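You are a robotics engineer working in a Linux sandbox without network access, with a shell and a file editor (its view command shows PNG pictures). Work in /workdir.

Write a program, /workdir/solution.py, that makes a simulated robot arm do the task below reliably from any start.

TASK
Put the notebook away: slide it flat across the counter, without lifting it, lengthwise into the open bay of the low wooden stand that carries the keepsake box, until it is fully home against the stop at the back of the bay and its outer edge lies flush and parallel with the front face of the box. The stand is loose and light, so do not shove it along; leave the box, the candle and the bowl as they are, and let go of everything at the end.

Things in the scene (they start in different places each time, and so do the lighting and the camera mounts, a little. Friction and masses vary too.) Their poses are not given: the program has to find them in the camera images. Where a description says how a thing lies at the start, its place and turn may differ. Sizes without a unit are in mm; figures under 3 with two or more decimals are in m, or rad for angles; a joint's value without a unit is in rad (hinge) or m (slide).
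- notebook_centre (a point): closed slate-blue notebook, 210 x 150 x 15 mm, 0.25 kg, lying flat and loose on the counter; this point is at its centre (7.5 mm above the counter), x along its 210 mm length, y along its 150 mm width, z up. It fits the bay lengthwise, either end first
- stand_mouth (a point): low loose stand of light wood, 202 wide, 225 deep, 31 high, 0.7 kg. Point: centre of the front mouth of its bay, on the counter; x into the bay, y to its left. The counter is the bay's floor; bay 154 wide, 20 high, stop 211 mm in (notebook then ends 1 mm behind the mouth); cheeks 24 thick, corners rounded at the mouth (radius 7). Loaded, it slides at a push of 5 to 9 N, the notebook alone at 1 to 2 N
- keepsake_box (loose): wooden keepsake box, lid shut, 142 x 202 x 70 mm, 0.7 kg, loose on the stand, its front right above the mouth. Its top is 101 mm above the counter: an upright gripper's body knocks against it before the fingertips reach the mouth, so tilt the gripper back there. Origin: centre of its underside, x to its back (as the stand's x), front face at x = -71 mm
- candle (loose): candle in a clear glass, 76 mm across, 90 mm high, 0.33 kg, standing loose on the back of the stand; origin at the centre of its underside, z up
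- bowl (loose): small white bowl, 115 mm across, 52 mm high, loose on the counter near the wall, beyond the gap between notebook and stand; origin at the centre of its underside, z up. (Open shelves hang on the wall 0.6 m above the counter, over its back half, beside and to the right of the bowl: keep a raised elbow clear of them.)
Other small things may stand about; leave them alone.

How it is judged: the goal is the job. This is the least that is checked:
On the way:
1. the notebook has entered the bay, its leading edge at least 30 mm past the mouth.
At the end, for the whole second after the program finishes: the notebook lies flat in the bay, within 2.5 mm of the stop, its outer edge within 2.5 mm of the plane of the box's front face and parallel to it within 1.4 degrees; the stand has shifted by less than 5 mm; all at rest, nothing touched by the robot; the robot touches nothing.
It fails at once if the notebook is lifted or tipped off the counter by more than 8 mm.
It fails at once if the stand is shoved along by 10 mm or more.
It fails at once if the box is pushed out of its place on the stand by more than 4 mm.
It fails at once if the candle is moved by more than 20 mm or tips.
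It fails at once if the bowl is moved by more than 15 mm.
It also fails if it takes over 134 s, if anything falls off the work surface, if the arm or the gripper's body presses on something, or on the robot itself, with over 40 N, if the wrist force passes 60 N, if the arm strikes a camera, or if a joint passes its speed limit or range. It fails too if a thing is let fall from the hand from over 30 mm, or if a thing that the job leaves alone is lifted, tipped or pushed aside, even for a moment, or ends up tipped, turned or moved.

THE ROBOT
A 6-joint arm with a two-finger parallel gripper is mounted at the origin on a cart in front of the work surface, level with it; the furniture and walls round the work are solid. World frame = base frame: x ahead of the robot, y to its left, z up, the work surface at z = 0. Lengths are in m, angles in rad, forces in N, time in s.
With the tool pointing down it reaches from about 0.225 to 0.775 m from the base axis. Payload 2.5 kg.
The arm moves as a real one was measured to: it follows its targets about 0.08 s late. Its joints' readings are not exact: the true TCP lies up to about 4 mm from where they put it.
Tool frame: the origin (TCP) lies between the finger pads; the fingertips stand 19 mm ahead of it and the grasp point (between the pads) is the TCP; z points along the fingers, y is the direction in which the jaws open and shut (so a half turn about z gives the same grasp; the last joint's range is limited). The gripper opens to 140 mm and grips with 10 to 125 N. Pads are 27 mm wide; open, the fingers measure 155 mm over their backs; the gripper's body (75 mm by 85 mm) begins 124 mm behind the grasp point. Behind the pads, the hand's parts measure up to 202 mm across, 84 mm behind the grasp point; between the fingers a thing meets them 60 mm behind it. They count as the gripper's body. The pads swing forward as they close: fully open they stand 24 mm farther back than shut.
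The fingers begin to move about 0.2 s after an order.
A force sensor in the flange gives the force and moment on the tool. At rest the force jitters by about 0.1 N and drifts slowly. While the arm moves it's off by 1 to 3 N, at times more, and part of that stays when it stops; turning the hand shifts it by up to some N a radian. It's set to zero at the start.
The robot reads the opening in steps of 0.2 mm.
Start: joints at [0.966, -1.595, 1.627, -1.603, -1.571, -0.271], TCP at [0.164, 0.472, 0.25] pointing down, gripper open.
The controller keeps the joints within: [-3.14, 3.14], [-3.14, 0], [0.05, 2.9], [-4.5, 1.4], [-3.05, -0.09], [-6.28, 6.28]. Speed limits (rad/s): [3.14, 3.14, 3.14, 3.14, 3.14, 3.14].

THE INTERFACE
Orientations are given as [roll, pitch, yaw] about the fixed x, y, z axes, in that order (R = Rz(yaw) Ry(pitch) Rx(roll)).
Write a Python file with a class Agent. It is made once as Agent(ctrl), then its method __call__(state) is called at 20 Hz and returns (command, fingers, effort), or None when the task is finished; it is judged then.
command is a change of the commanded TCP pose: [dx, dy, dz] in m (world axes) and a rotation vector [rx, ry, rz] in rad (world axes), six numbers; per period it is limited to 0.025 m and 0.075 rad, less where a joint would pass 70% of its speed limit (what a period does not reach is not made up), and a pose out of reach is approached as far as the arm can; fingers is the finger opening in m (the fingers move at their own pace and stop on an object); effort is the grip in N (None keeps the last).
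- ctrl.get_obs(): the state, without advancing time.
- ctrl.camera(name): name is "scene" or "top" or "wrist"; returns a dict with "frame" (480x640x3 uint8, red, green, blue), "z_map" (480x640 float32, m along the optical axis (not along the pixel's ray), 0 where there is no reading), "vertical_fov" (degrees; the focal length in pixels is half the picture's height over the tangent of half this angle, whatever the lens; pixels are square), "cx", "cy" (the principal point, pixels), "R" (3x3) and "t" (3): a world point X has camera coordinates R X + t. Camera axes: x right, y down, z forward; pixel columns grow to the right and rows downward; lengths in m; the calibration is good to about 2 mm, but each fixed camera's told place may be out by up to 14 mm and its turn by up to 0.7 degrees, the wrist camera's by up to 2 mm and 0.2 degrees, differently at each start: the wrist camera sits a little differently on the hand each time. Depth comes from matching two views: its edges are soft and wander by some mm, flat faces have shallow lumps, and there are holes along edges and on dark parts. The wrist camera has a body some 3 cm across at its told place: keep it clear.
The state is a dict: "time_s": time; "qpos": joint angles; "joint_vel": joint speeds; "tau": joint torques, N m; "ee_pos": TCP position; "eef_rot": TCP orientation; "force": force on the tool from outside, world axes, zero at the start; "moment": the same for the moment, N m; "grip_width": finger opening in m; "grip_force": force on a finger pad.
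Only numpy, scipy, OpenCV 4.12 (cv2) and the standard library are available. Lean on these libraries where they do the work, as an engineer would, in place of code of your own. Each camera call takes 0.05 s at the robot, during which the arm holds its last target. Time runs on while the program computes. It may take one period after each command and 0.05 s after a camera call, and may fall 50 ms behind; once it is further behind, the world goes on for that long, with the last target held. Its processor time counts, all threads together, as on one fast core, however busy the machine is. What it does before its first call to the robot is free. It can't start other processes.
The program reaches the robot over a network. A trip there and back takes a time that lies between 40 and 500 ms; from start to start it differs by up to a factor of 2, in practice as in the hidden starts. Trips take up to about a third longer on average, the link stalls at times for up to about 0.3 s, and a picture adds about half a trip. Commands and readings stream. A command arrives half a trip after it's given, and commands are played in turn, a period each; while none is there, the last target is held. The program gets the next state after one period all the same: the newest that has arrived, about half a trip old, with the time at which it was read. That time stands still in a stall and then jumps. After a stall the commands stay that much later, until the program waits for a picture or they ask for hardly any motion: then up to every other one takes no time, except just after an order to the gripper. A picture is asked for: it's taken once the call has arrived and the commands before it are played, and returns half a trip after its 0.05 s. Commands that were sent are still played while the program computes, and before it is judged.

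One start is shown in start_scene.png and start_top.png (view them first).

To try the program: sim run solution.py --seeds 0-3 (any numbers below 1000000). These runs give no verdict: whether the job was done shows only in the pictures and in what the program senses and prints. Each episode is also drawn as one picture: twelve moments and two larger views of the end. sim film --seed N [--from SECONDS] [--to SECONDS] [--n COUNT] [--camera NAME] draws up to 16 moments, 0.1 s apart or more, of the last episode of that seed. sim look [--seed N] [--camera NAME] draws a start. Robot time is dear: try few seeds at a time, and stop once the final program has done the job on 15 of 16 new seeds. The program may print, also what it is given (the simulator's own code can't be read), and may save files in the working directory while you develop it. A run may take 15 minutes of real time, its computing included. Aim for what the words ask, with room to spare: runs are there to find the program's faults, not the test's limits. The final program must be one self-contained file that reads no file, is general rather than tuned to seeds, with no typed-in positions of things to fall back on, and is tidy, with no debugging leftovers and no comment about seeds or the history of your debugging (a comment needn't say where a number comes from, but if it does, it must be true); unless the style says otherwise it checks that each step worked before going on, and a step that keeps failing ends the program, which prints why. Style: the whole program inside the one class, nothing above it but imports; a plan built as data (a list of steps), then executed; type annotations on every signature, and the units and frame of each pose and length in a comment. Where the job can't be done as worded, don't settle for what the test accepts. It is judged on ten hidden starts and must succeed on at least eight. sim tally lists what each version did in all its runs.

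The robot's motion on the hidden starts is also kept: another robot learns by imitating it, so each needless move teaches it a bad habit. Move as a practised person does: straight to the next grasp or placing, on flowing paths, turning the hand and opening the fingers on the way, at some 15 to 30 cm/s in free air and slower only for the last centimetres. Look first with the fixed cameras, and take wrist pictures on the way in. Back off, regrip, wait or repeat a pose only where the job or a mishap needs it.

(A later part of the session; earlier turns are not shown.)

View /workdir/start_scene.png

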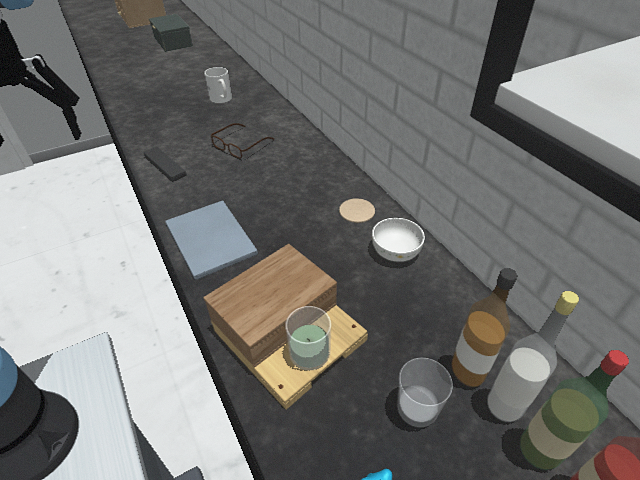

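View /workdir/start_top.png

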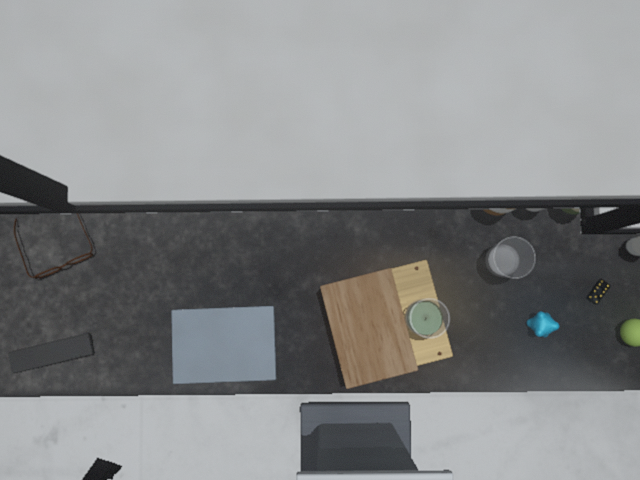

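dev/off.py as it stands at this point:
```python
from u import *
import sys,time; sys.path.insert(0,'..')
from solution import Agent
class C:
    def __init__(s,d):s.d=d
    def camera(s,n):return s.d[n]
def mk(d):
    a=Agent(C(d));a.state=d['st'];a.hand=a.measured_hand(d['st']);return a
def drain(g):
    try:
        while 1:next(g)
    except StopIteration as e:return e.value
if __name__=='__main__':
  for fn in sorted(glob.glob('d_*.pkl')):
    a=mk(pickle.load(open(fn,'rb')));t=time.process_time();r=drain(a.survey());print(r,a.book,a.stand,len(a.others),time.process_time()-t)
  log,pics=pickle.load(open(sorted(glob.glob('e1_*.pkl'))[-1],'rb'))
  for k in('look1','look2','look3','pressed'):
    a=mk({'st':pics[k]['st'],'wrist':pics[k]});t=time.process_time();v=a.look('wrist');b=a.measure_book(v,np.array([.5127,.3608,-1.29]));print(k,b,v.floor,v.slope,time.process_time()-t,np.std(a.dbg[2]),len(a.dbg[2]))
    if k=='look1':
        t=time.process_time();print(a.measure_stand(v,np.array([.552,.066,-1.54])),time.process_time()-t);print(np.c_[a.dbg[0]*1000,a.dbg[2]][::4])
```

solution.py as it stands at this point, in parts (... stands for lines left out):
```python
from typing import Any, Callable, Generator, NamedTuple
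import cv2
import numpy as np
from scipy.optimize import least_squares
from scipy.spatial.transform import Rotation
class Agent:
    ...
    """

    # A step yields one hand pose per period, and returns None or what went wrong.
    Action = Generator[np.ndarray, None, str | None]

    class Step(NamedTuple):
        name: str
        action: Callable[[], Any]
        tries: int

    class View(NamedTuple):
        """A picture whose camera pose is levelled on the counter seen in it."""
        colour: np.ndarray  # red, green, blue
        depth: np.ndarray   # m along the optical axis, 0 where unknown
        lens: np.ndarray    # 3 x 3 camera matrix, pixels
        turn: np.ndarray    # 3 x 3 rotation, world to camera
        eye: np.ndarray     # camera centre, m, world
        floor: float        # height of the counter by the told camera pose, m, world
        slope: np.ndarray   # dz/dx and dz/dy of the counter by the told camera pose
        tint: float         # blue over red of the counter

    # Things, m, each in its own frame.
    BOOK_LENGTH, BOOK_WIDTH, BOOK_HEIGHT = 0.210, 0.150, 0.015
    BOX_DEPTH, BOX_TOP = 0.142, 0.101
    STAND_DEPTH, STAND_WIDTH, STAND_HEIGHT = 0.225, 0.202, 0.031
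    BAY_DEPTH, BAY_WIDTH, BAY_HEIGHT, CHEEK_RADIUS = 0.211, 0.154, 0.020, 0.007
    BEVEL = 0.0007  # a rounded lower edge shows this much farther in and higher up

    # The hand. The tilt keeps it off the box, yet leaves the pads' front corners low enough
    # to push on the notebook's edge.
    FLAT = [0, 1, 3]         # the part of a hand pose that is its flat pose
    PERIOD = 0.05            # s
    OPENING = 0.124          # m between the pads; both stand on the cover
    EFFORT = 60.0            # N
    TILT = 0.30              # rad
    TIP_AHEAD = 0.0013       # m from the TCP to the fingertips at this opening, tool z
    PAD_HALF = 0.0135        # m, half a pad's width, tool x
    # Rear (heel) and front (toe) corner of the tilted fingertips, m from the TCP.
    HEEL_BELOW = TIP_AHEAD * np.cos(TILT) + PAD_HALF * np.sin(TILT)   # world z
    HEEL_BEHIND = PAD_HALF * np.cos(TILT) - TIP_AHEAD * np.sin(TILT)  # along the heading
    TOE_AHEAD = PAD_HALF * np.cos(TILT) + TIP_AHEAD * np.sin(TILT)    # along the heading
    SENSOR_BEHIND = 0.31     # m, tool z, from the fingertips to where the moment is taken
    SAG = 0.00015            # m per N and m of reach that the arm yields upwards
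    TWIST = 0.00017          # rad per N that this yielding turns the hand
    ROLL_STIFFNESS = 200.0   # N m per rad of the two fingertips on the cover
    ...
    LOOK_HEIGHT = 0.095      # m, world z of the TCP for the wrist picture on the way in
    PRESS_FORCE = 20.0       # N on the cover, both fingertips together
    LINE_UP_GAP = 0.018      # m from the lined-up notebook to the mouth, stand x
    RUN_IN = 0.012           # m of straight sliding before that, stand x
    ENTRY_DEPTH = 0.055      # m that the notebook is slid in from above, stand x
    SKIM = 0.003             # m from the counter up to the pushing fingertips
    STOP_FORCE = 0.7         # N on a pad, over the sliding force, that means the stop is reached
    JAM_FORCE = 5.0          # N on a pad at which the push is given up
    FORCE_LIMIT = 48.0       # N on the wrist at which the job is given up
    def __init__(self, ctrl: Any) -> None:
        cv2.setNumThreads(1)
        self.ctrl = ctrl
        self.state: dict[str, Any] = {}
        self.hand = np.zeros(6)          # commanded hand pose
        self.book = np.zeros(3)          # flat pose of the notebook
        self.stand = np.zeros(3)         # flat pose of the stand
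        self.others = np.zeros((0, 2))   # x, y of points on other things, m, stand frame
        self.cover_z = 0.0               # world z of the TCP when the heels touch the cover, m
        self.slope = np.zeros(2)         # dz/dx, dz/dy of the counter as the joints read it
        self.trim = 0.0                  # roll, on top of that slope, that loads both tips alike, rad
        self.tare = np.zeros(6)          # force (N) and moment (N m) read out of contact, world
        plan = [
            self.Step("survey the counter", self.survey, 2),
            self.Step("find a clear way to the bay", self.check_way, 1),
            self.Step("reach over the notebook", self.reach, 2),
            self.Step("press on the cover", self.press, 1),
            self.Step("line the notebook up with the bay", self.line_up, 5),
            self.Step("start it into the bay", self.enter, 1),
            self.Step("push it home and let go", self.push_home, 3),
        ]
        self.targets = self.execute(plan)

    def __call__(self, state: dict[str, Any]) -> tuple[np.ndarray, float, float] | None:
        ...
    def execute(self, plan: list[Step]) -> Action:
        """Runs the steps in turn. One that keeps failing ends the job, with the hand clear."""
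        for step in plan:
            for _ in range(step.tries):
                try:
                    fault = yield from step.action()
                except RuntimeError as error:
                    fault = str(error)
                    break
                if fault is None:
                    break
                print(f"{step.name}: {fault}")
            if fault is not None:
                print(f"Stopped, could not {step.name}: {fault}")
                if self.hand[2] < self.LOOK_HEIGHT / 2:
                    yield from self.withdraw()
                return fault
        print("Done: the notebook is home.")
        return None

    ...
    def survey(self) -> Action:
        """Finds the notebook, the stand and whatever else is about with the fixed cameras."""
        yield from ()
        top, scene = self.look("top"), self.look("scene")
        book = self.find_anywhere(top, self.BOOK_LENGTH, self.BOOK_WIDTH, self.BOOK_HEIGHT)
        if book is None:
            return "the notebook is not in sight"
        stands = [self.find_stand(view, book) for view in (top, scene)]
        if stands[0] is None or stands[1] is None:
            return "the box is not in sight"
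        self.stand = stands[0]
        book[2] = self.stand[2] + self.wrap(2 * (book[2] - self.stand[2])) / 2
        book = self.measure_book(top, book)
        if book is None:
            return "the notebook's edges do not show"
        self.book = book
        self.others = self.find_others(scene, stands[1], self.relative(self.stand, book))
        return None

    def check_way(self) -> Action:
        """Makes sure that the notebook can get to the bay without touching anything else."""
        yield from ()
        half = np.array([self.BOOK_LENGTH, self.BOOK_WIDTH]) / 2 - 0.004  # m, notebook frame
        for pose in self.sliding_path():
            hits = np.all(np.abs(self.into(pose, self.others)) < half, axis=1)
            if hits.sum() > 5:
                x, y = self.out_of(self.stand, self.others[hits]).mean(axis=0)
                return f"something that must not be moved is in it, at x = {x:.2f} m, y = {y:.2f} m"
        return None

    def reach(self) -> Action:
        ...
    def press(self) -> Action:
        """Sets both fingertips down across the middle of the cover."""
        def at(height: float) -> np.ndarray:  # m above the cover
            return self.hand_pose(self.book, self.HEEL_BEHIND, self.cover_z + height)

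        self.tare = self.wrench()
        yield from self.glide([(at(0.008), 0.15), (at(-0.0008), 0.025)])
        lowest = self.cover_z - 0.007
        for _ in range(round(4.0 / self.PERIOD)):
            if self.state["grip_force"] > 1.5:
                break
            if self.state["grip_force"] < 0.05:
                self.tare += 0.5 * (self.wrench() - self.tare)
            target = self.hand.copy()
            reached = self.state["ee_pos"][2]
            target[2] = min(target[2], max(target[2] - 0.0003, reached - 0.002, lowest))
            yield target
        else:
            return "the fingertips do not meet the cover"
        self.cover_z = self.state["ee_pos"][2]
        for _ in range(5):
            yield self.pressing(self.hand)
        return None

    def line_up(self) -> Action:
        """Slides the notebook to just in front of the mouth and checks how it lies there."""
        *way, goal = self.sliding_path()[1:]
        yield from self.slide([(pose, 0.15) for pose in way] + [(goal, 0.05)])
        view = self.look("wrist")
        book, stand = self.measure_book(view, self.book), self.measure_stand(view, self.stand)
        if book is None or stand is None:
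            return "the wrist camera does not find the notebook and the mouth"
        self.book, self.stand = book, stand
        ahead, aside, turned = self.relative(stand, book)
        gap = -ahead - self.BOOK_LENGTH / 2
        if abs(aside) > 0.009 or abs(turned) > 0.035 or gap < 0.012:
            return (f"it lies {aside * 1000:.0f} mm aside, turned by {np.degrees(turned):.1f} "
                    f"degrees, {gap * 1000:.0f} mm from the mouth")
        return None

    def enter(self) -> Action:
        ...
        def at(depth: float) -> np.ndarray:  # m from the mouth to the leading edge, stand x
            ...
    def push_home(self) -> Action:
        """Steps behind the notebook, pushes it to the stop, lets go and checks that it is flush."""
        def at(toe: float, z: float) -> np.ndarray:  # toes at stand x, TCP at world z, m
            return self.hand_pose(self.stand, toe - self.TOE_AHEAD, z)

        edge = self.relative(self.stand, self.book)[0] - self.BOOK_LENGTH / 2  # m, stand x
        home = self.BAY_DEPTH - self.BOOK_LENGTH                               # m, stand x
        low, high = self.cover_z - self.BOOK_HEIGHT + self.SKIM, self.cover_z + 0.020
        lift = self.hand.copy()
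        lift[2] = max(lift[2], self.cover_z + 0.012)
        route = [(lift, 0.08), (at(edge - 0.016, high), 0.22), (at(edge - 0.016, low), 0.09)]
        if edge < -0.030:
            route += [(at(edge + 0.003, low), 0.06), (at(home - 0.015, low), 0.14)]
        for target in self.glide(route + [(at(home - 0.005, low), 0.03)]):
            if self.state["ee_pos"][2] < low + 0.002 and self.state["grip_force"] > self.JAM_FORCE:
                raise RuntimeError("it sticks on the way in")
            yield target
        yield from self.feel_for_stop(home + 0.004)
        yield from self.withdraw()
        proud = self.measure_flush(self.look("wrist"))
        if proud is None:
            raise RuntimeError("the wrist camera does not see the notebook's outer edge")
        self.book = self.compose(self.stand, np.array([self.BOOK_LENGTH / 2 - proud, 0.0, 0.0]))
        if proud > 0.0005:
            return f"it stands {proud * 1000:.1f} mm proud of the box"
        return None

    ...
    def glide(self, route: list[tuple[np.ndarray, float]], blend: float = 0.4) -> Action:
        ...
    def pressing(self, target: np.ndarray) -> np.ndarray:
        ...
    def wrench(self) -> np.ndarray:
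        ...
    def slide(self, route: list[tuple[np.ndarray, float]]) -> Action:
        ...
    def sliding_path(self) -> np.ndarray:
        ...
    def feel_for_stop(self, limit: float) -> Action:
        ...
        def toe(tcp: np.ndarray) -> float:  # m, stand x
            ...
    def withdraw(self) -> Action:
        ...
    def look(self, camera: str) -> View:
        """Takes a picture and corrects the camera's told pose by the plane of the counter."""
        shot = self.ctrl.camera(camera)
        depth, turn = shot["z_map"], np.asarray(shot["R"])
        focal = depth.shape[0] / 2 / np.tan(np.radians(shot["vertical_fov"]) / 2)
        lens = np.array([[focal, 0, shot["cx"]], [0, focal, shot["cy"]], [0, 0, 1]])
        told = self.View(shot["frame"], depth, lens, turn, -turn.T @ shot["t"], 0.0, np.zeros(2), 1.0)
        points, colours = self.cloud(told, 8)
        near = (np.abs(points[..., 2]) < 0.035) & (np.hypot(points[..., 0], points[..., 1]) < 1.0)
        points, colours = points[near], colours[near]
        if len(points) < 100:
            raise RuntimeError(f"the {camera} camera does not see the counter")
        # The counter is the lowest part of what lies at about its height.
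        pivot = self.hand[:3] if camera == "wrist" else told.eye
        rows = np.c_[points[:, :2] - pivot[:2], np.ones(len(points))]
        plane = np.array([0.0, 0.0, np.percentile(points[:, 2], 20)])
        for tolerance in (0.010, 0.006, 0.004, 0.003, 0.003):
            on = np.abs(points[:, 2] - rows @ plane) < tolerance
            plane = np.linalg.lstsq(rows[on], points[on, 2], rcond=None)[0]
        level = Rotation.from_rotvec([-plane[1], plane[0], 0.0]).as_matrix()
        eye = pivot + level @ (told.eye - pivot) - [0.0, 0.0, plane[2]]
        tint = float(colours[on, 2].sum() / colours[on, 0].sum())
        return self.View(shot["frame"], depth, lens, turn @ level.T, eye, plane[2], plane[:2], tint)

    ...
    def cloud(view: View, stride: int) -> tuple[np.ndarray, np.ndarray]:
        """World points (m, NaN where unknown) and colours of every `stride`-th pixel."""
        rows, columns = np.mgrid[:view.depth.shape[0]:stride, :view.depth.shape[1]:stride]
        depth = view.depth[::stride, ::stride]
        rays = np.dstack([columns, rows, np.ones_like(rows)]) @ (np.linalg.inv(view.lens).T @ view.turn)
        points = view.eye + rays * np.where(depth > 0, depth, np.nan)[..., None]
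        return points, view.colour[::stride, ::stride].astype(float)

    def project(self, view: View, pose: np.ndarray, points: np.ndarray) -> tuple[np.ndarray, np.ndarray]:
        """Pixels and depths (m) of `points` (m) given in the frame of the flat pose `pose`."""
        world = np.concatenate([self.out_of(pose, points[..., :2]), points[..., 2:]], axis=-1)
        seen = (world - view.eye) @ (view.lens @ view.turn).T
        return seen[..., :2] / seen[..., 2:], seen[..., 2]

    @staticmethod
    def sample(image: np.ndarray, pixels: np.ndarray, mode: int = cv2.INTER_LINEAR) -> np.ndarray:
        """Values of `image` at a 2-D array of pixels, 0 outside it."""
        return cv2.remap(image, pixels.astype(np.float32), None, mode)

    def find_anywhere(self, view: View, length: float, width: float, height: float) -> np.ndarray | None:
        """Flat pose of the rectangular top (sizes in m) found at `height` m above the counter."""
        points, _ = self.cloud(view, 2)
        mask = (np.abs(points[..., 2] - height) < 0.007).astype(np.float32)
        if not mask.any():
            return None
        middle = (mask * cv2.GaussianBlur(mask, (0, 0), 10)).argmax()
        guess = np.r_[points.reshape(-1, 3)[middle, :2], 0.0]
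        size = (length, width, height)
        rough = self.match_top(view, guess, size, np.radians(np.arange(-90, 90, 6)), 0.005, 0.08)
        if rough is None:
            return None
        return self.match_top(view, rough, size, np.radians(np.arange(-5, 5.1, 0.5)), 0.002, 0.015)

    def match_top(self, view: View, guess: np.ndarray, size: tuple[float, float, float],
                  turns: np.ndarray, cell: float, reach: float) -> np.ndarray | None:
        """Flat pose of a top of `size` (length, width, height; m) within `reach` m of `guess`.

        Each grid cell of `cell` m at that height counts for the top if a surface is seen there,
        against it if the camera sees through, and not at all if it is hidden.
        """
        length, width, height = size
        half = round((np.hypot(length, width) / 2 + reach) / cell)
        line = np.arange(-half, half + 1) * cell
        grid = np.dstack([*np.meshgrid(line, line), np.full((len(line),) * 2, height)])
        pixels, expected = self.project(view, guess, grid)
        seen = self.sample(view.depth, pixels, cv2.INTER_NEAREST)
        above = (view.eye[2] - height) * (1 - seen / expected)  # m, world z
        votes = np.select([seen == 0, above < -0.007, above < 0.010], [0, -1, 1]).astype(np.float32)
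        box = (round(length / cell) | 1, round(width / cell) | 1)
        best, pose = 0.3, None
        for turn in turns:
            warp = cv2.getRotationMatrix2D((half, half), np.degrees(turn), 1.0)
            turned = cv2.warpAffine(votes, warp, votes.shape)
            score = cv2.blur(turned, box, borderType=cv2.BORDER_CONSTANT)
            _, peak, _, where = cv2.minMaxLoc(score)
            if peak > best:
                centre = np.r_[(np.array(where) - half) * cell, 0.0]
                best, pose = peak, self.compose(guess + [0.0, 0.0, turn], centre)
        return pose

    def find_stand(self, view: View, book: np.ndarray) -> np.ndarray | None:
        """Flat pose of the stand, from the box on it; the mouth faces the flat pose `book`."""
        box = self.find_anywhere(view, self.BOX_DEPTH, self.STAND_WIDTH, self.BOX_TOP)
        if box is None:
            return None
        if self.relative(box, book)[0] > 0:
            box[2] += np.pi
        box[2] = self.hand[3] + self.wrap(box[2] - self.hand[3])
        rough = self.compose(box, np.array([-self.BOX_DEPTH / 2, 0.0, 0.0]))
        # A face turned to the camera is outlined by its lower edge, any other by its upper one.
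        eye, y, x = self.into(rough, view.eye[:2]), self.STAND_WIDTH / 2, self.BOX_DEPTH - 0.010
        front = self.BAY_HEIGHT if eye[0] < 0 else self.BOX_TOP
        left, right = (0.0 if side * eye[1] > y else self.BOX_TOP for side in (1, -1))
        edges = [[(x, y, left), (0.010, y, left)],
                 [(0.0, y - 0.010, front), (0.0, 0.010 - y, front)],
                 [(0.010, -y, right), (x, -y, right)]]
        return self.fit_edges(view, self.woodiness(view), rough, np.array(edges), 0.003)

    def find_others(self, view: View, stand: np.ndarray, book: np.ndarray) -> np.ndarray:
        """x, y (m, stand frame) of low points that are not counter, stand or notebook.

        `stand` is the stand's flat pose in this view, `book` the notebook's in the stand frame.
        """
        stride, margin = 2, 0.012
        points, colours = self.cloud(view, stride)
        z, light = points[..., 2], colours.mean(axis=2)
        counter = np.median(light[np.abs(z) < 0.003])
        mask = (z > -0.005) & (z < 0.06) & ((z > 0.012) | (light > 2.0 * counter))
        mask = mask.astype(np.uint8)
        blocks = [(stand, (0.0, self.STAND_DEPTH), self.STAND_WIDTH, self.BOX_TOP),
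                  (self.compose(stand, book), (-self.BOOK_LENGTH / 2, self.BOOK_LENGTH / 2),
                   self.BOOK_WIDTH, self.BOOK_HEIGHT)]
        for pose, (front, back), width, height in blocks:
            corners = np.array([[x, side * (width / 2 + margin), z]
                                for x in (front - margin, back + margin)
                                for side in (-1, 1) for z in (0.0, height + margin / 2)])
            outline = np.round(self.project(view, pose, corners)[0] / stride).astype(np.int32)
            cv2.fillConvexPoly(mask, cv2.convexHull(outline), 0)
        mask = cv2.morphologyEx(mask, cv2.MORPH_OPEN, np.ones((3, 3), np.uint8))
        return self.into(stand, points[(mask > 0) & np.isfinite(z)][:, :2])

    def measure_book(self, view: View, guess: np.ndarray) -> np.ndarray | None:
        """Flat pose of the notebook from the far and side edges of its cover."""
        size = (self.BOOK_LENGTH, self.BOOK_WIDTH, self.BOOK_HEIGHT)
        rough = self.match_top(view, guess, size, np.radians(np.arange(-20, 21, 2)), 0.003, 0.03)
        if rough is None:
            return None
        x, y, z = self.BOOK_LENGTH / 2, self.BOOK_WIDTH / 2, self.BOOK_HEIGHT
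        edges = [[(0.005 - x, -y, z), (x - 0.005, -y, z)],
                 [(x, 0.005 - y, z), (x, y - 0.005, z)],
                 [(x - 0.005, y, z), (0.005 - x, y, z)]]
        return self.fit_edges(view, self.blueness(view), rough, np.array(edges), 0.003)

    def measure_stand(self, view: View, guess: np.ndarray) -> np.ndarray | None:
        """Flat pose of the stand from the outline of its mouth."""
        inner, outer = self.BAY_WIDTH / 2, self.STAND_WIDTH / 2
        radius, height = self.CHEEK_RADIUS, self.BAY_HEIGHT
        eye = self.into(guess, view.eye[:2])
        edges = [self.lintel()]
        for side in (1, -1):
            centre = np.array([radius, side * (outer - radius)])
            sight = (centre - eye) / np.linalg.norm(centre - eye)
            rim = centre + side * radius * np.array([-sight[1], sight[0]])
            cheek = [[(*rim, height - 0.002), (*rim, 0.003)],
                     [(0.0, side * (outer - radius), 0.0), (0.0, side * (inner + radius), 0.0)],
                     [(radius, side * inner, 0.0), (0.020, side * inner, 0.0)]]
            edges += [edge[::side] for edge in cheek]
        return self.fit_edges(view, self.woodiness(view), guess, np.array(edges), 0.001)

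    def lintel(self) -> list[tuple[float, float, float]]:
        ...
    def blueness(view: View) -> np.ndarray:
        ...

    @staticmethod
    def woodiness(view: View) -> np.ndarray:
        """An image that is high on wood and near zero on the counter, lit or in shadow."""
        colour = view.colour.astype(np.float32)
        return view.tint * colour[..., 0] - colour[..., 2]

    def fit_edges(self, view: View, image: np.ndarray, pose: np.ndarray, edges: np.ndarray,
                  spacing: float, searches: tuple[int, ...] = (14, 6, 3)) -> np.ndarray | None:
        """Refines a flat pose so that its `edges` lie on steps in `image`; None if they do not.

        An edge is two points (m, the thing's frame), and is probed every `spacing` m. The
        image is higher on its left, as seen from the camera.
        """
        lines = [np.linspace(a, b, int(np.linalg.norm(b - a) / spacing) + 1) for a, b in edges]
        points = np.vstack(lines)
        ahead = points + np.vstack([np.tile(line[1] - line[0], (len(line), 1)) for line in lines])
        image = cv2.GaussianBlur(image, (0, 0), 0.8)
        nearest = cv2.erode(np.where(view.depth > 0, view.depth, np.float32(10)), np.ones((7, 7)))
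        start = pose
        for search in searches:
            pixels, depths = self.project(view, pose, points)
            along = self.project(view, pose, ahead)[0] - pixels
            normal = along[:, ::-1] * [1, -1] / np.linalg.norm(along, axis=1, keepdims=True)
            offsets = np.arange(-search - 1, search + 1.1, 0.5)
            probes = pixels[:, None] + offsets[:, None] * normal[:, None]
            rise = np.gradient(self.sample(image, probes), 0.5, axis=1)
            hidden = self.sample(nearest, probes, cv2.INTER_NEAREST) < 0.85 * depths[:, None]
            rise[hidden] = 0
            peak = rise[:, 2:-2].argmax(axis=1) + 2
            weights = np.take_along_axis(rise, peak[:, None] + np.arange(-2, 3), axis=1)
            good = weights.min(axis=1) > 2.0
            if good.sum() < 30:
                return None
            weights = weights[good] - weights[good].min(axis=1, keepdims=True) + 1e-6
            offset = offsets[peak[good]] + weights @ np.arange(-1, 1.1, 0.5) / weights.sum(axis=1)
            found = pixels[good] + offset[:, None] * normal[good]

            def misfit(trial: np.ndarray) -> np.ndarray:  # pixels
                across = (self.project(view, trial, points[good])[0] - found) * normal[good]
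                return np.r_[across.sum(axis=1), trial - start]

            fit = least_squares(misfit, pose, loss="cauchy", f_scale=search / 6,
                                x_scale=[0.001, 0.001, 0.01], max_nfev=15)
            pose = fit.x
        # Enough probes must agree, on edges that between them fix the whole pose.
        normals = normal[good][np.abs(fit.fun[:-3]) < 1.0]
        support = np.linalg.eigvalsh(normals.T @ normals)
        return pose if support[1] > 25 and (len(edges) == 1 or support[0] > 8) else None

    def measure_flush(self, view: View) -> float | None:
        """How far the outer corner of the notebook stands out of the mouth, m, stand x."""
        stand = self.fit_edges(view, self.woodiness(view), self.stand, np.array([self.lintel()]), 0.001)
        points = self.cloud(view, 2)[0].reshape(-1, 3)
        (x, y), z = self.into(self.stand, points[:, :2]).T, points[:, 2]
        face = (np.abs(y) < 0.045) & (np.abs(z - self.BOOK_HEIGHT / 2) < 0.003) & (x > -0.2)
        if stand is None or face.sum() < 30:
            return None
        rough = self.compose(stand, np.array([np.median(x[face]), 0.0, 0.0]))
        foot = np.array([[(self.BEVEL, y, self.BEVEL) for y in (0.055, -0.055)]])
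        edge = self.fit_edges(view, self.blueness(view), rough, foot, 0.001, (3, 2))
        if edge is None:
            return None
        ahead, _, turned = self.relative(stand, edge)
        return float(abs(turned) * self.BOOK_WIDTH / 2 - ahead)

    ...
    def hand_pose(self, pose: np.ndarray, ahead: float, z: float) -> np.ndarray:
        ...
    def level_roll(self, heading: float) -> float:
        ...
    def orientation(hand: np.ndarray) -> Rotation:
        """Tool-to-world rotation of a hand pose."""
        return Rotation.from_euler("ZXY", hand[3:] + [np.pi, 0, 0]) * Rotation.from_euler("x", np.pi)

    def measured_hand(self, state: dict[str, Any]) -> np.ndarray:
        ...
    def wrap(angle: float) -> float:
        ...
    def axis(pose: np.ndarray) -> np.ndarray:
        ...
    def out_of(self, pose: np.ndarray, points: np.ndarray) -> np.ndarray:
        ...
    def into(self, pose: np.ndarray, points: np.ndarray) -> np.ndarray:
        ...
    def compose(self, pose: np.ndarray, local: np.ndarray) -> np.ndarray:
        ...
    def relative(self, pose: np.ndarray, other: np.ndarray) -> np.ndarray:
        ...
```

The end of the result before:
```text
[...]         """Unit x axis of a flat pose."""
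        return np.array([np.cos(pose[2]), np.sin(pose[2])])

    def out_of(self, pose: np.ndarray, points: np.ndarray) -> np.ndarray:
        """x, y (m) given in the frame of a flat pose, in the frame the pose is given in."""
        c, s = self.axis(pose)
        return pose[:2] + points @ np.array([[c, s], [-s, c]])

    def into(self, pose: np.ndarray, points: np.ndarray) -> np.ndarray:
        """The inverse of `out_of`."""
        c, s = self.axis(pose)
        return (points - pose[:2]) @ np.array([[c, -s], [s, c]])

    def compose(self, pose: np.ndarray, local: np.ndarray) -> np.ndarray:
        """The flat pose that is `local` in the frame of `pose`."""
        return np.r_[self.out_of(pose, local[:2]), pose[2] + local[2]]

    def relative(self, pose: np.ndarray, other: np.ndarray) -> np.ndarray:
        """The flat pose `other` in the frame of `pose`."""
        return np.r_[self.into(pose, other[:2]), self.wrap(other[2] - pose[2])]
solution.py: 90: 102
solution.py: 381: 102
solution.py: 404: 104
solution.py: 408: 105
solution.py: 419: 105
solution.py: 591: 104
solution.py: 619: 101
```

```bash
cd /workdir; python3 - <<'E'
s=open('solution.py').read()
def rep(a,b):
    global s
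    assert s.count(a)==1,a
    s=s.replace(a,b)
rep("STAND_DEPTH, STAND_WIDTH, STAND_HEIGHT = 0.225, 0.202, 0.031","STAND_DEPTH, STAND_WIDTH = 0.225, 0.202  # the box is as wide as the stand")
rep("    FLAT = [0, 1, 3]         # the part of a hand pose that is its flat pose\n    PERIOD = 0.05            # s\n","")
rep("    # Things, m, each","    PERIOD = 0.05     # s\n    FLAT = [0, 1, 3]  # the part of a hand pose that is its flat pose\n\n    # Things, m, each")
rep("action: Callable[[], Any]",'action: Callable[[], "Agent.Action"]')
rep("# roll, on top of that slope, that loads both tips alike, rad","# added roll that loads both fingertips alike, rad")
rep('''                if fault is None:
                    break
                print(f"{step.name}: {fault}")
''','''                if fault is None:
                    break
''')
rep('''            for _ in range(step.tries):
                try:''','''            fault = None
            for _ in range(step.tries):
                if fault is not None:
                    print(f"Trying again to {step.name}: {fault}")
                try:''')
rep('''One that keeps failing ends the job, with the hand clear."""''','''One that keeps failing ends the job, with the hand clear.

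        A step raises RuntimeError for a fault that another try would not mend.
        """''')
s=s.replace("        yield from ()\n","        yield from ()  # the arm stays still\n")
rep('''        book[2] = self.stand[2] + self.wrap(2''','''        # Either end may go in first: take the one that needs the smaller turn.
        book[2] = self.stand[2] + self.wrap(2''')
rep("# m above the cover","# m above the cover, world z")
rep("        lowest = self.cover_z - 0.007\n","        # Sink on until the pads feel it, never more than 2 mm ahead of the last reading.\n        lowest = self.cover_z - 0.007  # m, world z\n")
rep("        ahead, aside, turned = self.relative(stand, book)\n        gap = -ahead - self.BOOK_LENGTH / 2\n","        ahead, aside, turned = self.relative(stand, book)  # m, m, rad, stand frame\n        gap = -ahead - self.BOOK_LENGTH / 2                # m, stand x\n")
rep('''        low, high = self.cover_z - self.BOOK_HEIGHT + self.SKIM, self.cover_z + 0.020
''','''        low = self.cover_z - self.BOOK_HEIGHT + self.SKIM                      # m, world z
        high = self.cover_z + 0.020                                            # m, world z
''')
rep('''            return f"it stands {proud * 1000:.1f} mm proud of the box"
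''','''            return f"it stands {proud * 1000:.1f} mm out of the mouth"
        print(f"The notebook's outer edge lies {-proud * 1000:.1f} mm behind the mouth.")
''')
rep("counter = np.median(light[np.abs(z) < 0.003])","counter = np.percentile(light[np.abs(z) < 0.003], 75)  # its brightness where it is lit")
rep("stride, margin = 2, 0.012","stride, margin = 2, 0.012  # pixels; m left out around the stand and the notebook")
rep("        told = self.View(shot[\"frame\"], depth, lens, turn, -turn.T @ shot[\"t\"], 0.0, np.zeros(2), 1.0)","        eye = -turn.T @ shot[\"t\"]\n        told = self.View(shot[\"frame\"], depth, lens, turn, eye, 0.0, np.zeros(2), 1.0)")
rep("else told.eye\n","else eye  # m, world\n")
rep("(told.eye - pivot)","(eye - pivot)")
rep("        rays = np.dstack([columns, rows, np.ones_like(rows)]) @ (np.linalg.inv(view.lens).T @ view.turn)\n","        pixels = np.dstack([columns, rows, np.ones_like(rows)])\n        rays = pixels @ (np.linalg.inv(view.lens).T @ view.turn)\n")
rep("pose: np.ndarray, points: np.ndarray) -> tuple[np.ndarray, np.ndarray]:","pose: np.ndarray,\n                points: np.ndarray) -> tuple[np.ndarray, np.ndarray]:")
rep("width: float, height: float) ->","width: float,\n                      height: float) ->")
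rep("        stand = self.fit_edges(view, self.woodiness(view), self.stand, np.array([self.lintel()]), 0.001)\n","        lintel = np.array([self.lintel()])\n        stand = self.fit_edges(view, self.woodiness(view), self.stand, lintel, 0.001)\n")
rep('''        return Rotation.from_euler("ZXY", hand[3:] + [np.pi, 0, 0]) * Rotation.from_euler("x", np.pi)''','''        upright = Rotation.from_euler("ZXY", hand[3:] + [np.pi, 0, 0])
        return upright * Rotation.from_euler("x", np.pi)''')
rep("image is higher on its left, as seen from the camera.","image is higher on its left, as seen from the camera. Each pass looks `searches`\n        pixels to either side. What the edges leave open stays as in `pose`.")
rep("Each grid cell of `cell` m at that height counts for the top if a surface is seen there,\n        against it if the camera sees through, and not at all if it is hidden.","`turns` (rad) are tried on the guessed heading. Each grid cell of `cell` m at that height\n        counts for the top if a surface is seen there, against it if the camera sees through,\n        and not at all if it is hidden.")
rep("        edges = [[(x, y, left), (0.010, y, left)],","        edges = [[(x, y, left), (0.010, y, left)],  # m, stand frame")
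rep("        edges = [[(0.005 - x, -y, z), (x - 0.005, -y, z)],","        edges = [[(0.005 - x, -y, z), (x - 0.005, -y, z)],  # m, notebook frame")
rep("            cheek = [[(*rim","            # Outer outline, front foot and inner foot of a cheek, m, stand frame.\n            cheek = [[(*rim")
rep("        foot = np.array(","        # The foot of the notebook's outer face, m, in the frame of `rough`.\n        foot = np.array(")
open('solution.py','w').write(s)
E
awk 'length>100{print FNR": "length}' solution.py; sed -n 292,412p solution.py
cd dev; cat > st.py <<'E'
from off import *
np.set_printoptions(precision=2,suppress=True,linewidth=170)
rng=np.random.default_rng(0);mm=lambda p:np.r_[p[:2]*1000,np.degrees(p[2])]
def dim(s,k): s=dict(s);s['frame']=np.clip(s['frame']*k+rng.normal(0,1.2*(k!=1),s['frame'].shape),0,255).astype(np.uint8);return s
for fn in sorted(glob.glob('r_*.pkl')):
  log,pics=pickle.load(open(fn,'rb'));W=[p for p in pics if p['name']=='wrist'];o=[];ref=None
  for k in(1,.55,1.4):
    a=Agent(C({p['name']:dim(p['shot'],k) for p in pics[:2]}));a.hand=pics[0]['hand'];r=drain(a.survey());b=drain(a.check_way()) if r is None else r
    co=a.out_of(a.stand,a.others);t='%s coaster%d'%('ok' if b is None else b[:9],(np.hypot(*(co-[.767,.23]).T)<.04).sum())
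    L=[p for p in W if p['tag']=='line'];O=[p for p in W if p['tag']=='out']
    if L and O:
        p=L[-1];a.ctrl.d['wrist']=dim(p['shot'],k);a.hand=p['hand'];v=a.look('wrist');e=0 if k==1 else rng.uniform(-1,1,3)*[.004,.004,.01]
        bk,sd=a.measure_book(v,p['book']+e),a.measure_stand(v,p['stand']-e)
        if bk is None or sd is None:t+=' FAIL%d%d'%(bk is None,sd is None)
        else:
            r=mm(a.relative(sd,bk));ref=r if ref is None else ref;t+=' d%s'%(r-ref)
        p=O[-1];a.ctrl.d['wrist']=dim(p['shot'],k);a.hand=p['hand'];a.stand=p['stand'];f=a.measure_flush(a.look('wrist'));t+=' fl %s'%(f and round(f*1000,1))
    o.append(t)
  print(' | '.join(o))
E
python3 st.py
```

```text
        return None

    def pressing(self, target: np.ndarray) -> np.ndarray:
        """The hand pose `target`, its height and roll set to press both fingertips alike.

        The cover's height and the level roll are taken from each reading by itself, so it does
        not matter that the readings come late.
        """
        force, moment = np.split(self.wrench() - self.tare, 2)
        if np.linalg.norm(force) > self.FORCE_LIMIT:
            raise RuntimeError("the force on the hand is too high")
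        read = self.measured_hand(self.state)
        if self.state["grip_force"] > 1.5:
            tips = self.orientation(read).apply([self.PAD_HALF, 0.0, self.SENSOR_BEHIND])
            lean = (moment - np.cross(tips, force))[:2] @ self.axis(read[self.FLAT])  # N m
            level = read[4] - lean / self.ROLL_STIFFNESS
            self.trim += 0.2 * (level - self.level_roll(read[3]) - self.trim)
            self.cover_z += 0.3 * (read[2] - self.cover_z)
        else:
            self.cover_z -= 0.0001
        outward = np.sin(np.arctan2(target[1], target[0]) - target[3])  # left jaw, from the base
        z = self.cover_z - self.PRESS_FORCE * self.SAG * np.hypot(*target[:2])
        roll = self.level_roll(target[3]) + self.trim + self.PRESS_FORCE * self.TWIST * outward
        target = target.copy()
        target[2] = self.hand[2] + np.clip(z - self.hand[2], -0.0004, 0.0004)
        target[4] = self.hand[4] + np.clip(roll - self.hand[4], -0.001, 0.001)
        return target

    def wrench(self) -> np.ndarray:
        """Force (N) and moment (N m) on the hand as last read, world."""
        return np.r_[self.state["force"], self.state["moment"]]

    def slide(self, route: list[tuple[np.ndarray, float]]) -> Action:
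        """Slides the pressed notebook through (flat pose in the stand frame, m/s) pairs."""
        hold = self.relative(self.book, self.hand[self.FLAT])  # the hand in the notebook's frame
        hand_route = []
        for pose, speed in route:
            self.book = self.compose(self.stand, pose)
            hand = self.hand.copy()
            hand[self.FLAT] = self.compose(self.book, hold)
            hand_route.append((hand, speed))
        for target in self.glide(hand_route):
            yield self.pressing(target)
        return None

    def sliding_path(self) -> np.ndarray:
        """Flat poses (stand frame) from the notebook's place to just in front of the mouth.

        The path is straight, but gives way where a corner would swing close to the stand. It
        ends along the bay's axis, so that arm and fingers are already flexed as for the entry.
        """
        start = self.relative(self.stand, self.book)
        goal = np.array([-self.LINE_UP_GAP - self.BOOK_LENGTH / 2, 0.0, 0.0])
        path = np.linspace(start, goal - [self.RUN_IN, 0.0, 0.0], 21)
        nose = (self.BOOK_LENGTH * np.cos(path[:, 2])
                + self.BOOK_WIDTH * np.abs(np.sin(path[:, 2]))) / 2  # m, centre to foremost corner
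        swept = np.abs(path[:, 1] - start[1]) + np.abs(path[:, 2] - start[2]) * self.BOOK_LENGTH / 2
        gap = np.minimum(0.012, -start[0] - nose[0] + swept)
        path[:, 0] = np.minimum(path[:, 0], -gap - nose)
        return np.vstack([path, goal])

    def feel_for_stop(self, limit: float) -> Action:
        """Creeps into the bay until the stop is felt or the toes reach stand x = `limit`, m.

        Readings come late, so the target never leads the last one by more than a little.
        """
        def toe(tcp: np.ndarray) -> float:  # m, stand x
            return float(self.into(self.stand, tcp[:2])[0] + self.TOE_AHEAD)

        axis, start, pushes = self.axis(self.stand), toe(self.hand), []
        for _ in range(round(8.0 / self.PERIOD)):
            reached = toe(self.state["ee_pos"])
            pushes.append(self.state["grip_force"])
            if reached > start - 0.004 and min(pushes[-2:]) > np.median(pushes) + self.STOP_FORCE:
                break
            if reached > limit - 0.0003:
                break
            room = min(reached + 0.0012, limit) - toe(self.hand)
            target = self.hand.copy()
            target[:2] += axis * np.clip(room, 0.0, 0.0003)
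            yield target
        return None

    def withdraw(self) -> Action:
        """Draws the fingers back and up, clear of everything."""
        back = np.r_[-self.axis(self.hand[self.FLAT]), np.zeros(4)]
        up = np.eye(6)[2]
        yield from self.glide([(self.hand + 0.008 * back + 0.002 * up, 0.06),
                               (self.hand + 0.035 * back + 0.060 * up, 0.18)])
        return None

    # ------------------------------------------------------------- perception

    def look(self, camera: str) -> View:
        """Takes a picture and corrects the camera's told pose by the plane of the counter."""
        shot = self.ctrl.camera(camera)
        depth, turn = shot["z_map"], np.asarray(shot["R"])
        focal = depth.shape[0] / 2 / np.tan(np.radians(shot["vertical_fov"]) / 2)
        lens = np.array([[focal, 0, shot["cx"]], [0, focal, shot["cy"]], [0, 0, 1]])
        eye = -turn.T @ shot["t"]
        told = self.View(shot["frame"], depth, lens, turn, eye, 0.0, np.zeros(2), 1.0)
        points, colours = self.cloud(told, 8)
        near = (np.abs(points[..., 2]) < 0.035) & (np.hypot(points[..., 0], points[..., 1]) < 1.0)
        points, colours = points[near], colours[near]
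        if len(points) < 100:
            raise RuntimeError(f"the {camera} camera does not see the counter")
        # The counter is the lowest part of what lies at about its height.
        pivot = self.hand[:3] if camera == "wrist" else eye  # m, world
        rows = np.c_[points[:, :2] - pivot[:2], np.ones(len(points))]
        plane = np.array([0.0, 0.0, np.percentile(points[:, 2], 20)])
        for tolerance in (0.010, 0.006, 0.004, 0.003, 0.003):
            on = np.abs(points[:, 2] - rows @ plane) < tolerance
            plane = np.linalg.lstsq(rows[on], points[on, 2], rcond=None)[0]
        level = Rotation.from_rotvec([-plane[1], plane[0], 0.0]).as_matrix()
        eye = pivot + level @ (eye - pivot) - [0.0, 0.0, plane[2]]
        tint = float(colours[on, 2].sum() / colours[on, 0].sum())
        return self.View(shot["frame"], depth, lens, turn @ level.T, eye, plane[2], plane[:2], tint)

    @staticmethod
    def cloud(view: View, stride: int) -> tuple[np.ndarray, np.ndarray]:
        """World points (m, NaN where unknown) and colours of every `stride`-th pixel."""
ok coaster107 d[0. 0. 0.] fl -0.4 | ok coaster107 d[ 0.04  0.07 -0.03] fl -0.4 | ok coaster63 d[ 0.24  0.34 -0.16] fl -0.4
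ok coaster127 | ok coaster125 | ok coaster65
ok coaster115 d[0. 0. 0.] fl -0.6 | ok coaster116 d[ 0.01  0.   -0.02] fl -0.6 | ok coaster115 d[ 0.01 -0.05  0.  ] fl -0.6
something coaster121 | something coaster121 | something coaster0
ok coaster127 d[0. 0. 0.] fl -0.6 | ok coaster127 d[ 0.01 -0.06  0.01] fl -0.6 | ok coaster59 d[ 0.24 -0.05 -0.04] fl -0.6
ok coaster101 d[0. 0. 0.] fl -0.7 | ok coaster101 d[ 0.03 -0.03  0.  ] fl -0.8 | ok coaster101 d[-0.03 -0.07  0.04] fl -0.8
ok coaster115 d[0. 0. 0.] fl -0.6 | ok coaster116 d[-0.04 -0.16  0.06] fl -0.6 | ok coaster116 d[ 0.35  0.18 -0.06] fl -0.6
ok coaster100 d[0. 0. 0.] fl -0.7 | ok coaster97 d[-0.04 -0.67  0.44] fl None | ok coaster79 d[ 0.23 -0.05 -0.02] fl -0.7
ok coaster82 d[0. 0. 0.] fl -0.4 | ok coaster82 d[-0.02 -0.04  0.01] fl None | ok coaster82 d[ 0.19 -0.93  0.49] fl -0.3
ok coaster117 d[0. 0. 0.] fl -0.7 | ok coaster114 d[ 0.02  0.22 -0.07] fl -0.6 | ok coaster116 d[ 0.12  0.52 -0.21] fl -0.8
something coaster109 | something coaster109 | something coaster91
something coaster90 | something coaster93 | something coaster92
something coaster98 | something coaster99 | something coaster99
something coaster87 | something coaster87 | something coaster85
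ok coaster100 d[0. 0. 0.] fl -0.6 | ok coaster100 d[ 0.02  0.03 -0.01] fl -0.5 | ok coaster74 d[ 0.31  0.69 -0.45] fl -0.6
ok coaster101 d[0. 0. 0.] fl -0.7 | ok coaster101 d[-0.01 -0.06  0.01] fl -0.7 | ok coaster101 d[ 0.01 -0.01  0.01] fl -0.8
ok coaster100 d[0. 0. 0.] fl -0.7 | ok coaster100 d[ 0.   -0.06  0.02] fl -0.7 | ok coaster100 d[-0.01 -0.17  0.08] fl -0.7
ok coaster115 d[0. 0. 0.] fl -0.5 | ok coaster115 d[-0.   -0.04  0.02] fl -0.4 | ok coaster115 d[ 0.08  0.   -0.01] fl -0.5
```

```bash
cd /workdir; python3 - <<'E'
s=open('solution.py').read()
def rep(a,b):
    global s
    assert s.count(a)==1,a
    s=s.replace(a,b)
rep("weights.min(axis=1) > 2.0","weights.min(axis=1) > 1.2  # grey levels per pixel")
rep('''            level = read[4] - lean / self.ROLL_STIFFNESS
            self.trim += 0.2 * (level - self.level_roll(read[3]) - self.trim)
''','''            trim = read[4] - lean / self.ROLL_STIFFNESS - self.level_roll(read[3])  # rad
            self.trim += 0.2 * (np.clip(trim, -0.015, 0.015) - self.trim)
''')
rep('''        outward = np.sin(np.arctan2(target[1], target[0]) - target[3])  # left jaw, from the base
''','''        # The arm yields about the axis across its own plane; this much of that is roll.
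        outward = np.sin(np.arctan2(target[1], target[0]) - target[3])
''')
rep('''        gap = np.minimum(0.012, -start[0] - nose[0] + swept)
''','''        gap = np.minimum(0.012, -start[0] - nose[0] + swept)  # m to keep from the mouth, stand x
''')
open('solution.py','w').write(s)
E
cd dev; python3 st.py | cut -d'|' -f2 | grep fl; cd ..; sim run solution.py --seeds 1000-1007
```

```text
 ok coaster107 d[ 0.04  0.07 -0.03] fl -0.4 
 ok coaster116 d[ 0.01  0.06 -0.  ] fl -0.6 
 ok coaster127 d[ 0.01 -0.07  0.02] fl -0.6 
 ok coaster101 d[ 0.03 -0.02  0.  ] fl -0.8 
 ok coaster116 d[-0.04 -0.16  0.06] fl -0.7 
 ok coaster98 d[-0.04 -0.64  0.43] fl -0.6 
 ok coaster82 d[-0.13 -0.96  0.6 ] fl -0.5 
 ok coaster114 d[ 0.01  0.21 -0.08] fl -0.6 
 ok coaster100 d[0.02 0.04 0.  ] fl -0.6 
 ok coaster101 d[-0.01 -0.06  0.01] fl -0.7 
 ok coaster100 d[ 0.01  0.99 -0.66] fl -0.7 
 ok coaster115 d[-0.   -0.04  0.02] fl -0.5 
seed 1000: ran (18.58 s)
  peaks (forces smoothed over 0.04 s; joint_speed as a share of its limit): {'wrist_N': 25.61, 'joint_speed': 0.26}
  printed:
    The notebook's outer edge lies 0.6 mm behind the mouth.
    Done: the notebook is home.
seed 1001: ran (16.91 s)
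  peaks (forces smoothed over 0.04 s; joint_speed as a share of its limit): {'wrist_N': 25.08, 'joint_speed': 0.29}
  printed:
    The notebook's outer edge lies 0.8 mm behind the mouth.
    Done: the notebook is home.
seed 1002: ran (19.0 s)
  peaks (forces smoothed over 0.04 s; joint_speed as a share of its limit): {'wrist_N': 22.99, 'joint_speed': 0.25}
  printed:
    The notebook's outer edge lies 0.5 mm behind the mouth.
    Done: the notebook is home.
seed 1003: ran (17.75 s)
  peaks (forces smoothed over 0.04 s; joint_speed as a share of its limit): {'wrist_N': 21.98, 'joint_speed': 0.18}
  printed:
    The notebook's outer edge lies 1.3 mm behind the mouth.
    Done: the notebook is home.
seed 1004: ran (18.87 s)
  peaks (forces smoothed over 0.04 s; joint_speed as a share of its limit): {'wrist_N': 25.98, 'joint_speed': 0.3}
  printed:
    The notebook's outer edge lies 0.6 mm behind the mouth.
    Done: the notebook is home.
seed 1005: ran (20.35 s)
  peaks (forces smoothed over 0.04 s; joint_speed as a share of its limit): {'wrist_N': 23.17, 'joint_speed': 0.27}
  printed:
    The notebook's outer edge lies 0.7 mm behind the mouth.
    Done: the notebook is home.
seed 1006: ran (16.93 s)
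  peaks (forces smoothed over 0.04 s; joint_speed as a share of its limit): {'wrist_N': 30.64, 'joint_speed': 0.17}
  printed:
    The notebook's outer edge lies 0.6 mm behind the mouth.
    Done: the notebook is home.
seed 1007: ran (17.46 s)
  peaks (forces smoothed over 0.04 s; joint_speed as a share of its limit): {'wrist_N': 21.73, 'joint_speed': 0.2}
  printed:
    The notebook's outer edge lies 0.5 mm behind the mouth.
    Done: the notebook is home.
seed 1000 drawn, picture: /workdir/pics/film_33_1000.png
seed 1001 drawn, picture: /workdir/pics/film_33_1001.png
seed 1002 drawn, picture: /workdir/pics/film_33_1002.png
seed 1003 drawn, picture: /workdir/pics/film_33_1003.png
seed 1004 drawn, picture: /workdir/pics/film_33_1004.png
seed 1005 drawn, picture: /workdir/pics/film_33_1005.png
seed 1006 drawn, picture: /workdir/pics/film_33_1006.png
seed 1007 drawn, picture: /workdir/pics/film_33_1007.png
8 run
```

```bash
cd /workdir/dev; cat > st2.py <<'E'
from off import *
np.set_printoptions(precision=2,suppress=True,linewidth=170)
rng=np.random.default_rng(0);mm=lambda p:np.r_[p[:2]*1000,np.degrees(p[2])]
for fn in sorted(glob.glob('r_*.pkl')):
  log,pics=pickle.load(open(fn,'rb'));L=[p for p in pics if p['name']=='wrist' and p['tag']=='line']
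  if not L or len(L)>2:continue
  p=L[-1];a=Agent(C({'wrist':p['shot']}));a.hand=p['hand'];v=a.look('wrist');B=[];S=[];t=time.process_time()
  for i in range(20):
    e=rng.uniform(-1,1,3)*[.005,.005,.02];B.append(a.measure_book(v,p['book']+e));S.append(a.measure_stand(v,p['stand']+e))
  f=lambda L:(sum(x is None for x in L),np.ptp([mm(x) for x in L if x is not None],axis=0))
  print(f(B),f(S),round((time.process_time()-t)/20,3))
E
python3 st2.py; cd ..; python3 -c "
import cv2,numpy as np
im=[cv2.imread(f'pics/film_33_{i}.png')[675:] for i in range(1000,1008)]
cv2.imwrite('m.png',cv2.resize(np.vstack([np.hstack(im[i:i+2]) for i in range(0,8,2)]),None,fx=.8,fy=.8,interpolation=cv2.INTER_AREA))"
```

View /workdir/m.png

```text
(0, array([0.01, 0.02, 0.01])) (0, array([0.07, 0.18, 0.15])) 0.024
(0, array([0.01, 0.01, 0.01])) (0, array([0.02, 0.02, 0.01])) 0.023
(0, array([0.  , 0.01, 0.  ])) (0, array([0.04, 0.03, 0.03])) 0.024
(0, array([0.01, 0.01, 0.01])) (0, array([0.01, 0.01, 0.01])) 0.024
(0, array([0.01, 0.01, 0.01])) (0, array([0.02, 0.03, 0.02])) 0.023
(0, array([0.71, 0.13, 0.44])) (0, array([0.04, 0.01, 0.04])) 0.023
(0, array([0.92, 0.27, 0.59])) (0, array([0.02, 0.03, 0.04])) 0.023
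(0, array([0.01, 0.01, 0.01])) (0, array([0.11, 0.19, 0.21])) 0.024
(0, array([0.68, 0.06, 0.4 ])) (0, array([0.02, 0.01, 0.02])) 0.027
(0, array([0.01, 0.01, 0.01])) (0, array([0.02, 0.02, 0.03])) 0.024
(0, array([1.02, 0.3 , 0.67])) (0, array([0.05, 0.03, 0.07])) 0.025
(0, array([0.65, 0.05, 0.38])) (0, array([0.03, 0.06, 0.06])) 0.024
```

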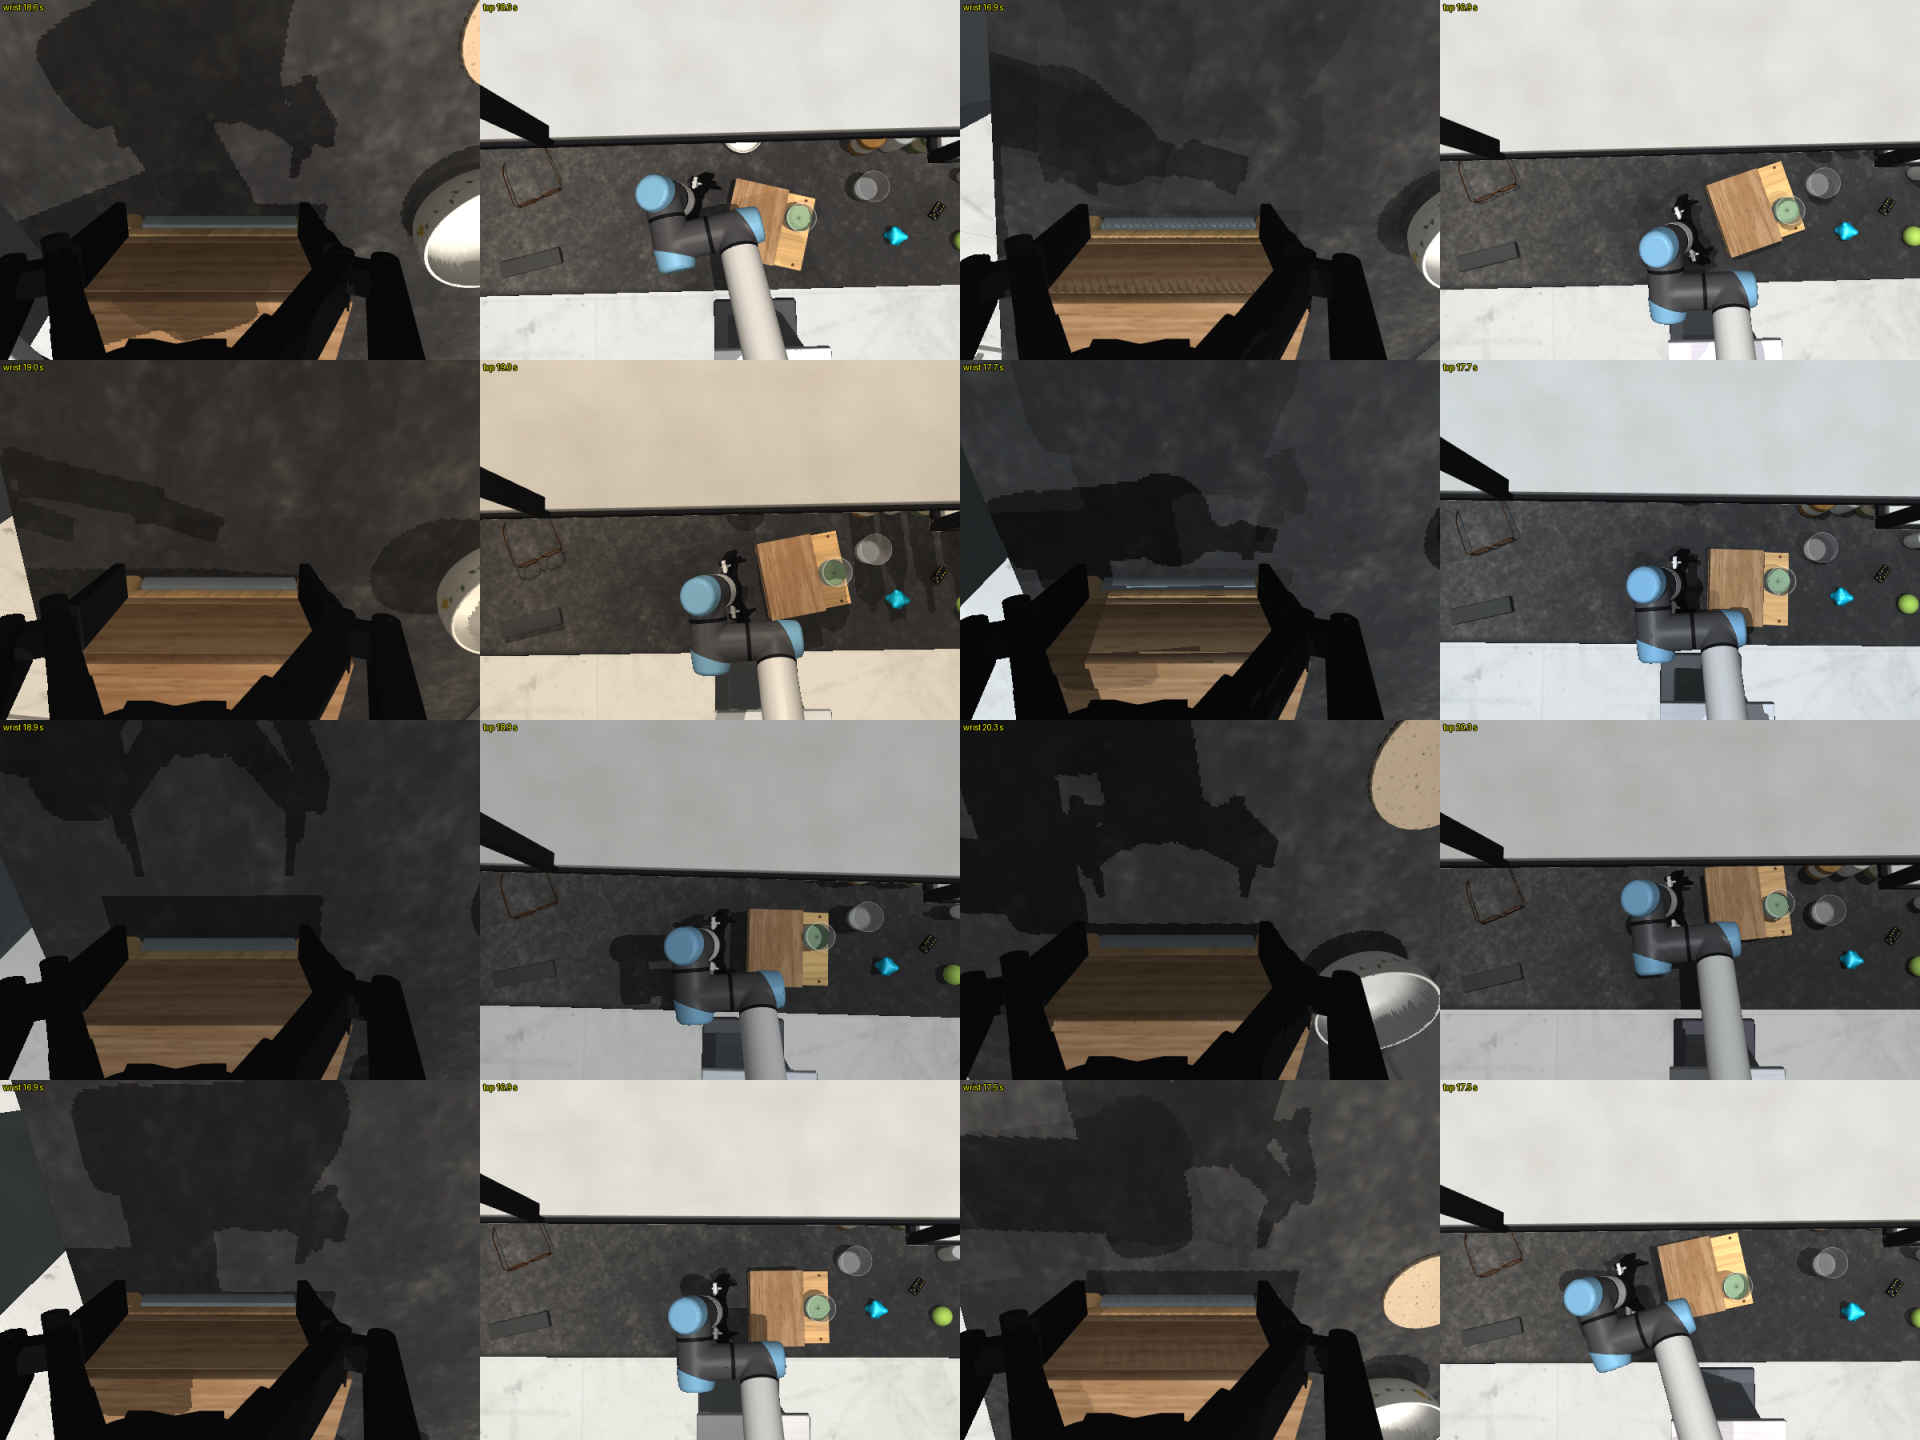

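```bash
cd /workdir/dev; cat > st3.py <<'E'
from off import *
np.set_printoptions(precision=2,suppress=True,linewidth=170)
rng=np.random.default_rng(0);mm=lambda p:np.r_[p[:2]*1000,np.degrees(p[2])]
V=[]
for fn in sorted(glob.glob('r_*.pkl')):
  log,pics=pickle.load(open(fn,'rb'));L=[p for p in pics if p['name']=='wrist' and p['tag']=='line']
  if not L or len(L)>2:continue
  p=L[-1];a=Agent(C({'wrist':p['shot']}));a.hand=p['hand'];V.append((a.look('wrist'),p))
for b in(0,.0002,.0004,.0006,.0008):
  a.BOOK_LENGTH,a.BOOK_WIDTH,a.BOOK_HEIGHT=.21-2*b,.15-2*b,.015-b
  print(b,np.array([np.ptp([mm(a.measure_book(v,p['book']+rng.uniform(-1,1,3)*[.005,.005,.02])) for i in range(12)],axis=0)[2] for v,p in V]))
E
python3 st3.py
```

```text
0 [0.01 0.01 0.   0.01 0.01 0.45 0.59 0.01 0.4  0.   0.67 0.38]
0.0002 [0.   0.01 0.33 0.   0.   0.   0.4  0.   0.01 0.   0.01 0.  ]
0.0004 [0.   0.01 0.01 0.   0.   0.01 0.01 0.01 0.01 0.   0.01 0.  ]
0.0006 [0.   0.01 0.   0.   0.01 0.01 0.01 0.   0.01 0.01 0.01 0.  ]
0.0008 [0.   0.   0.   0.21 0.01 0.01 0.01 0.   0.01 0.   0.01 0.01]
```

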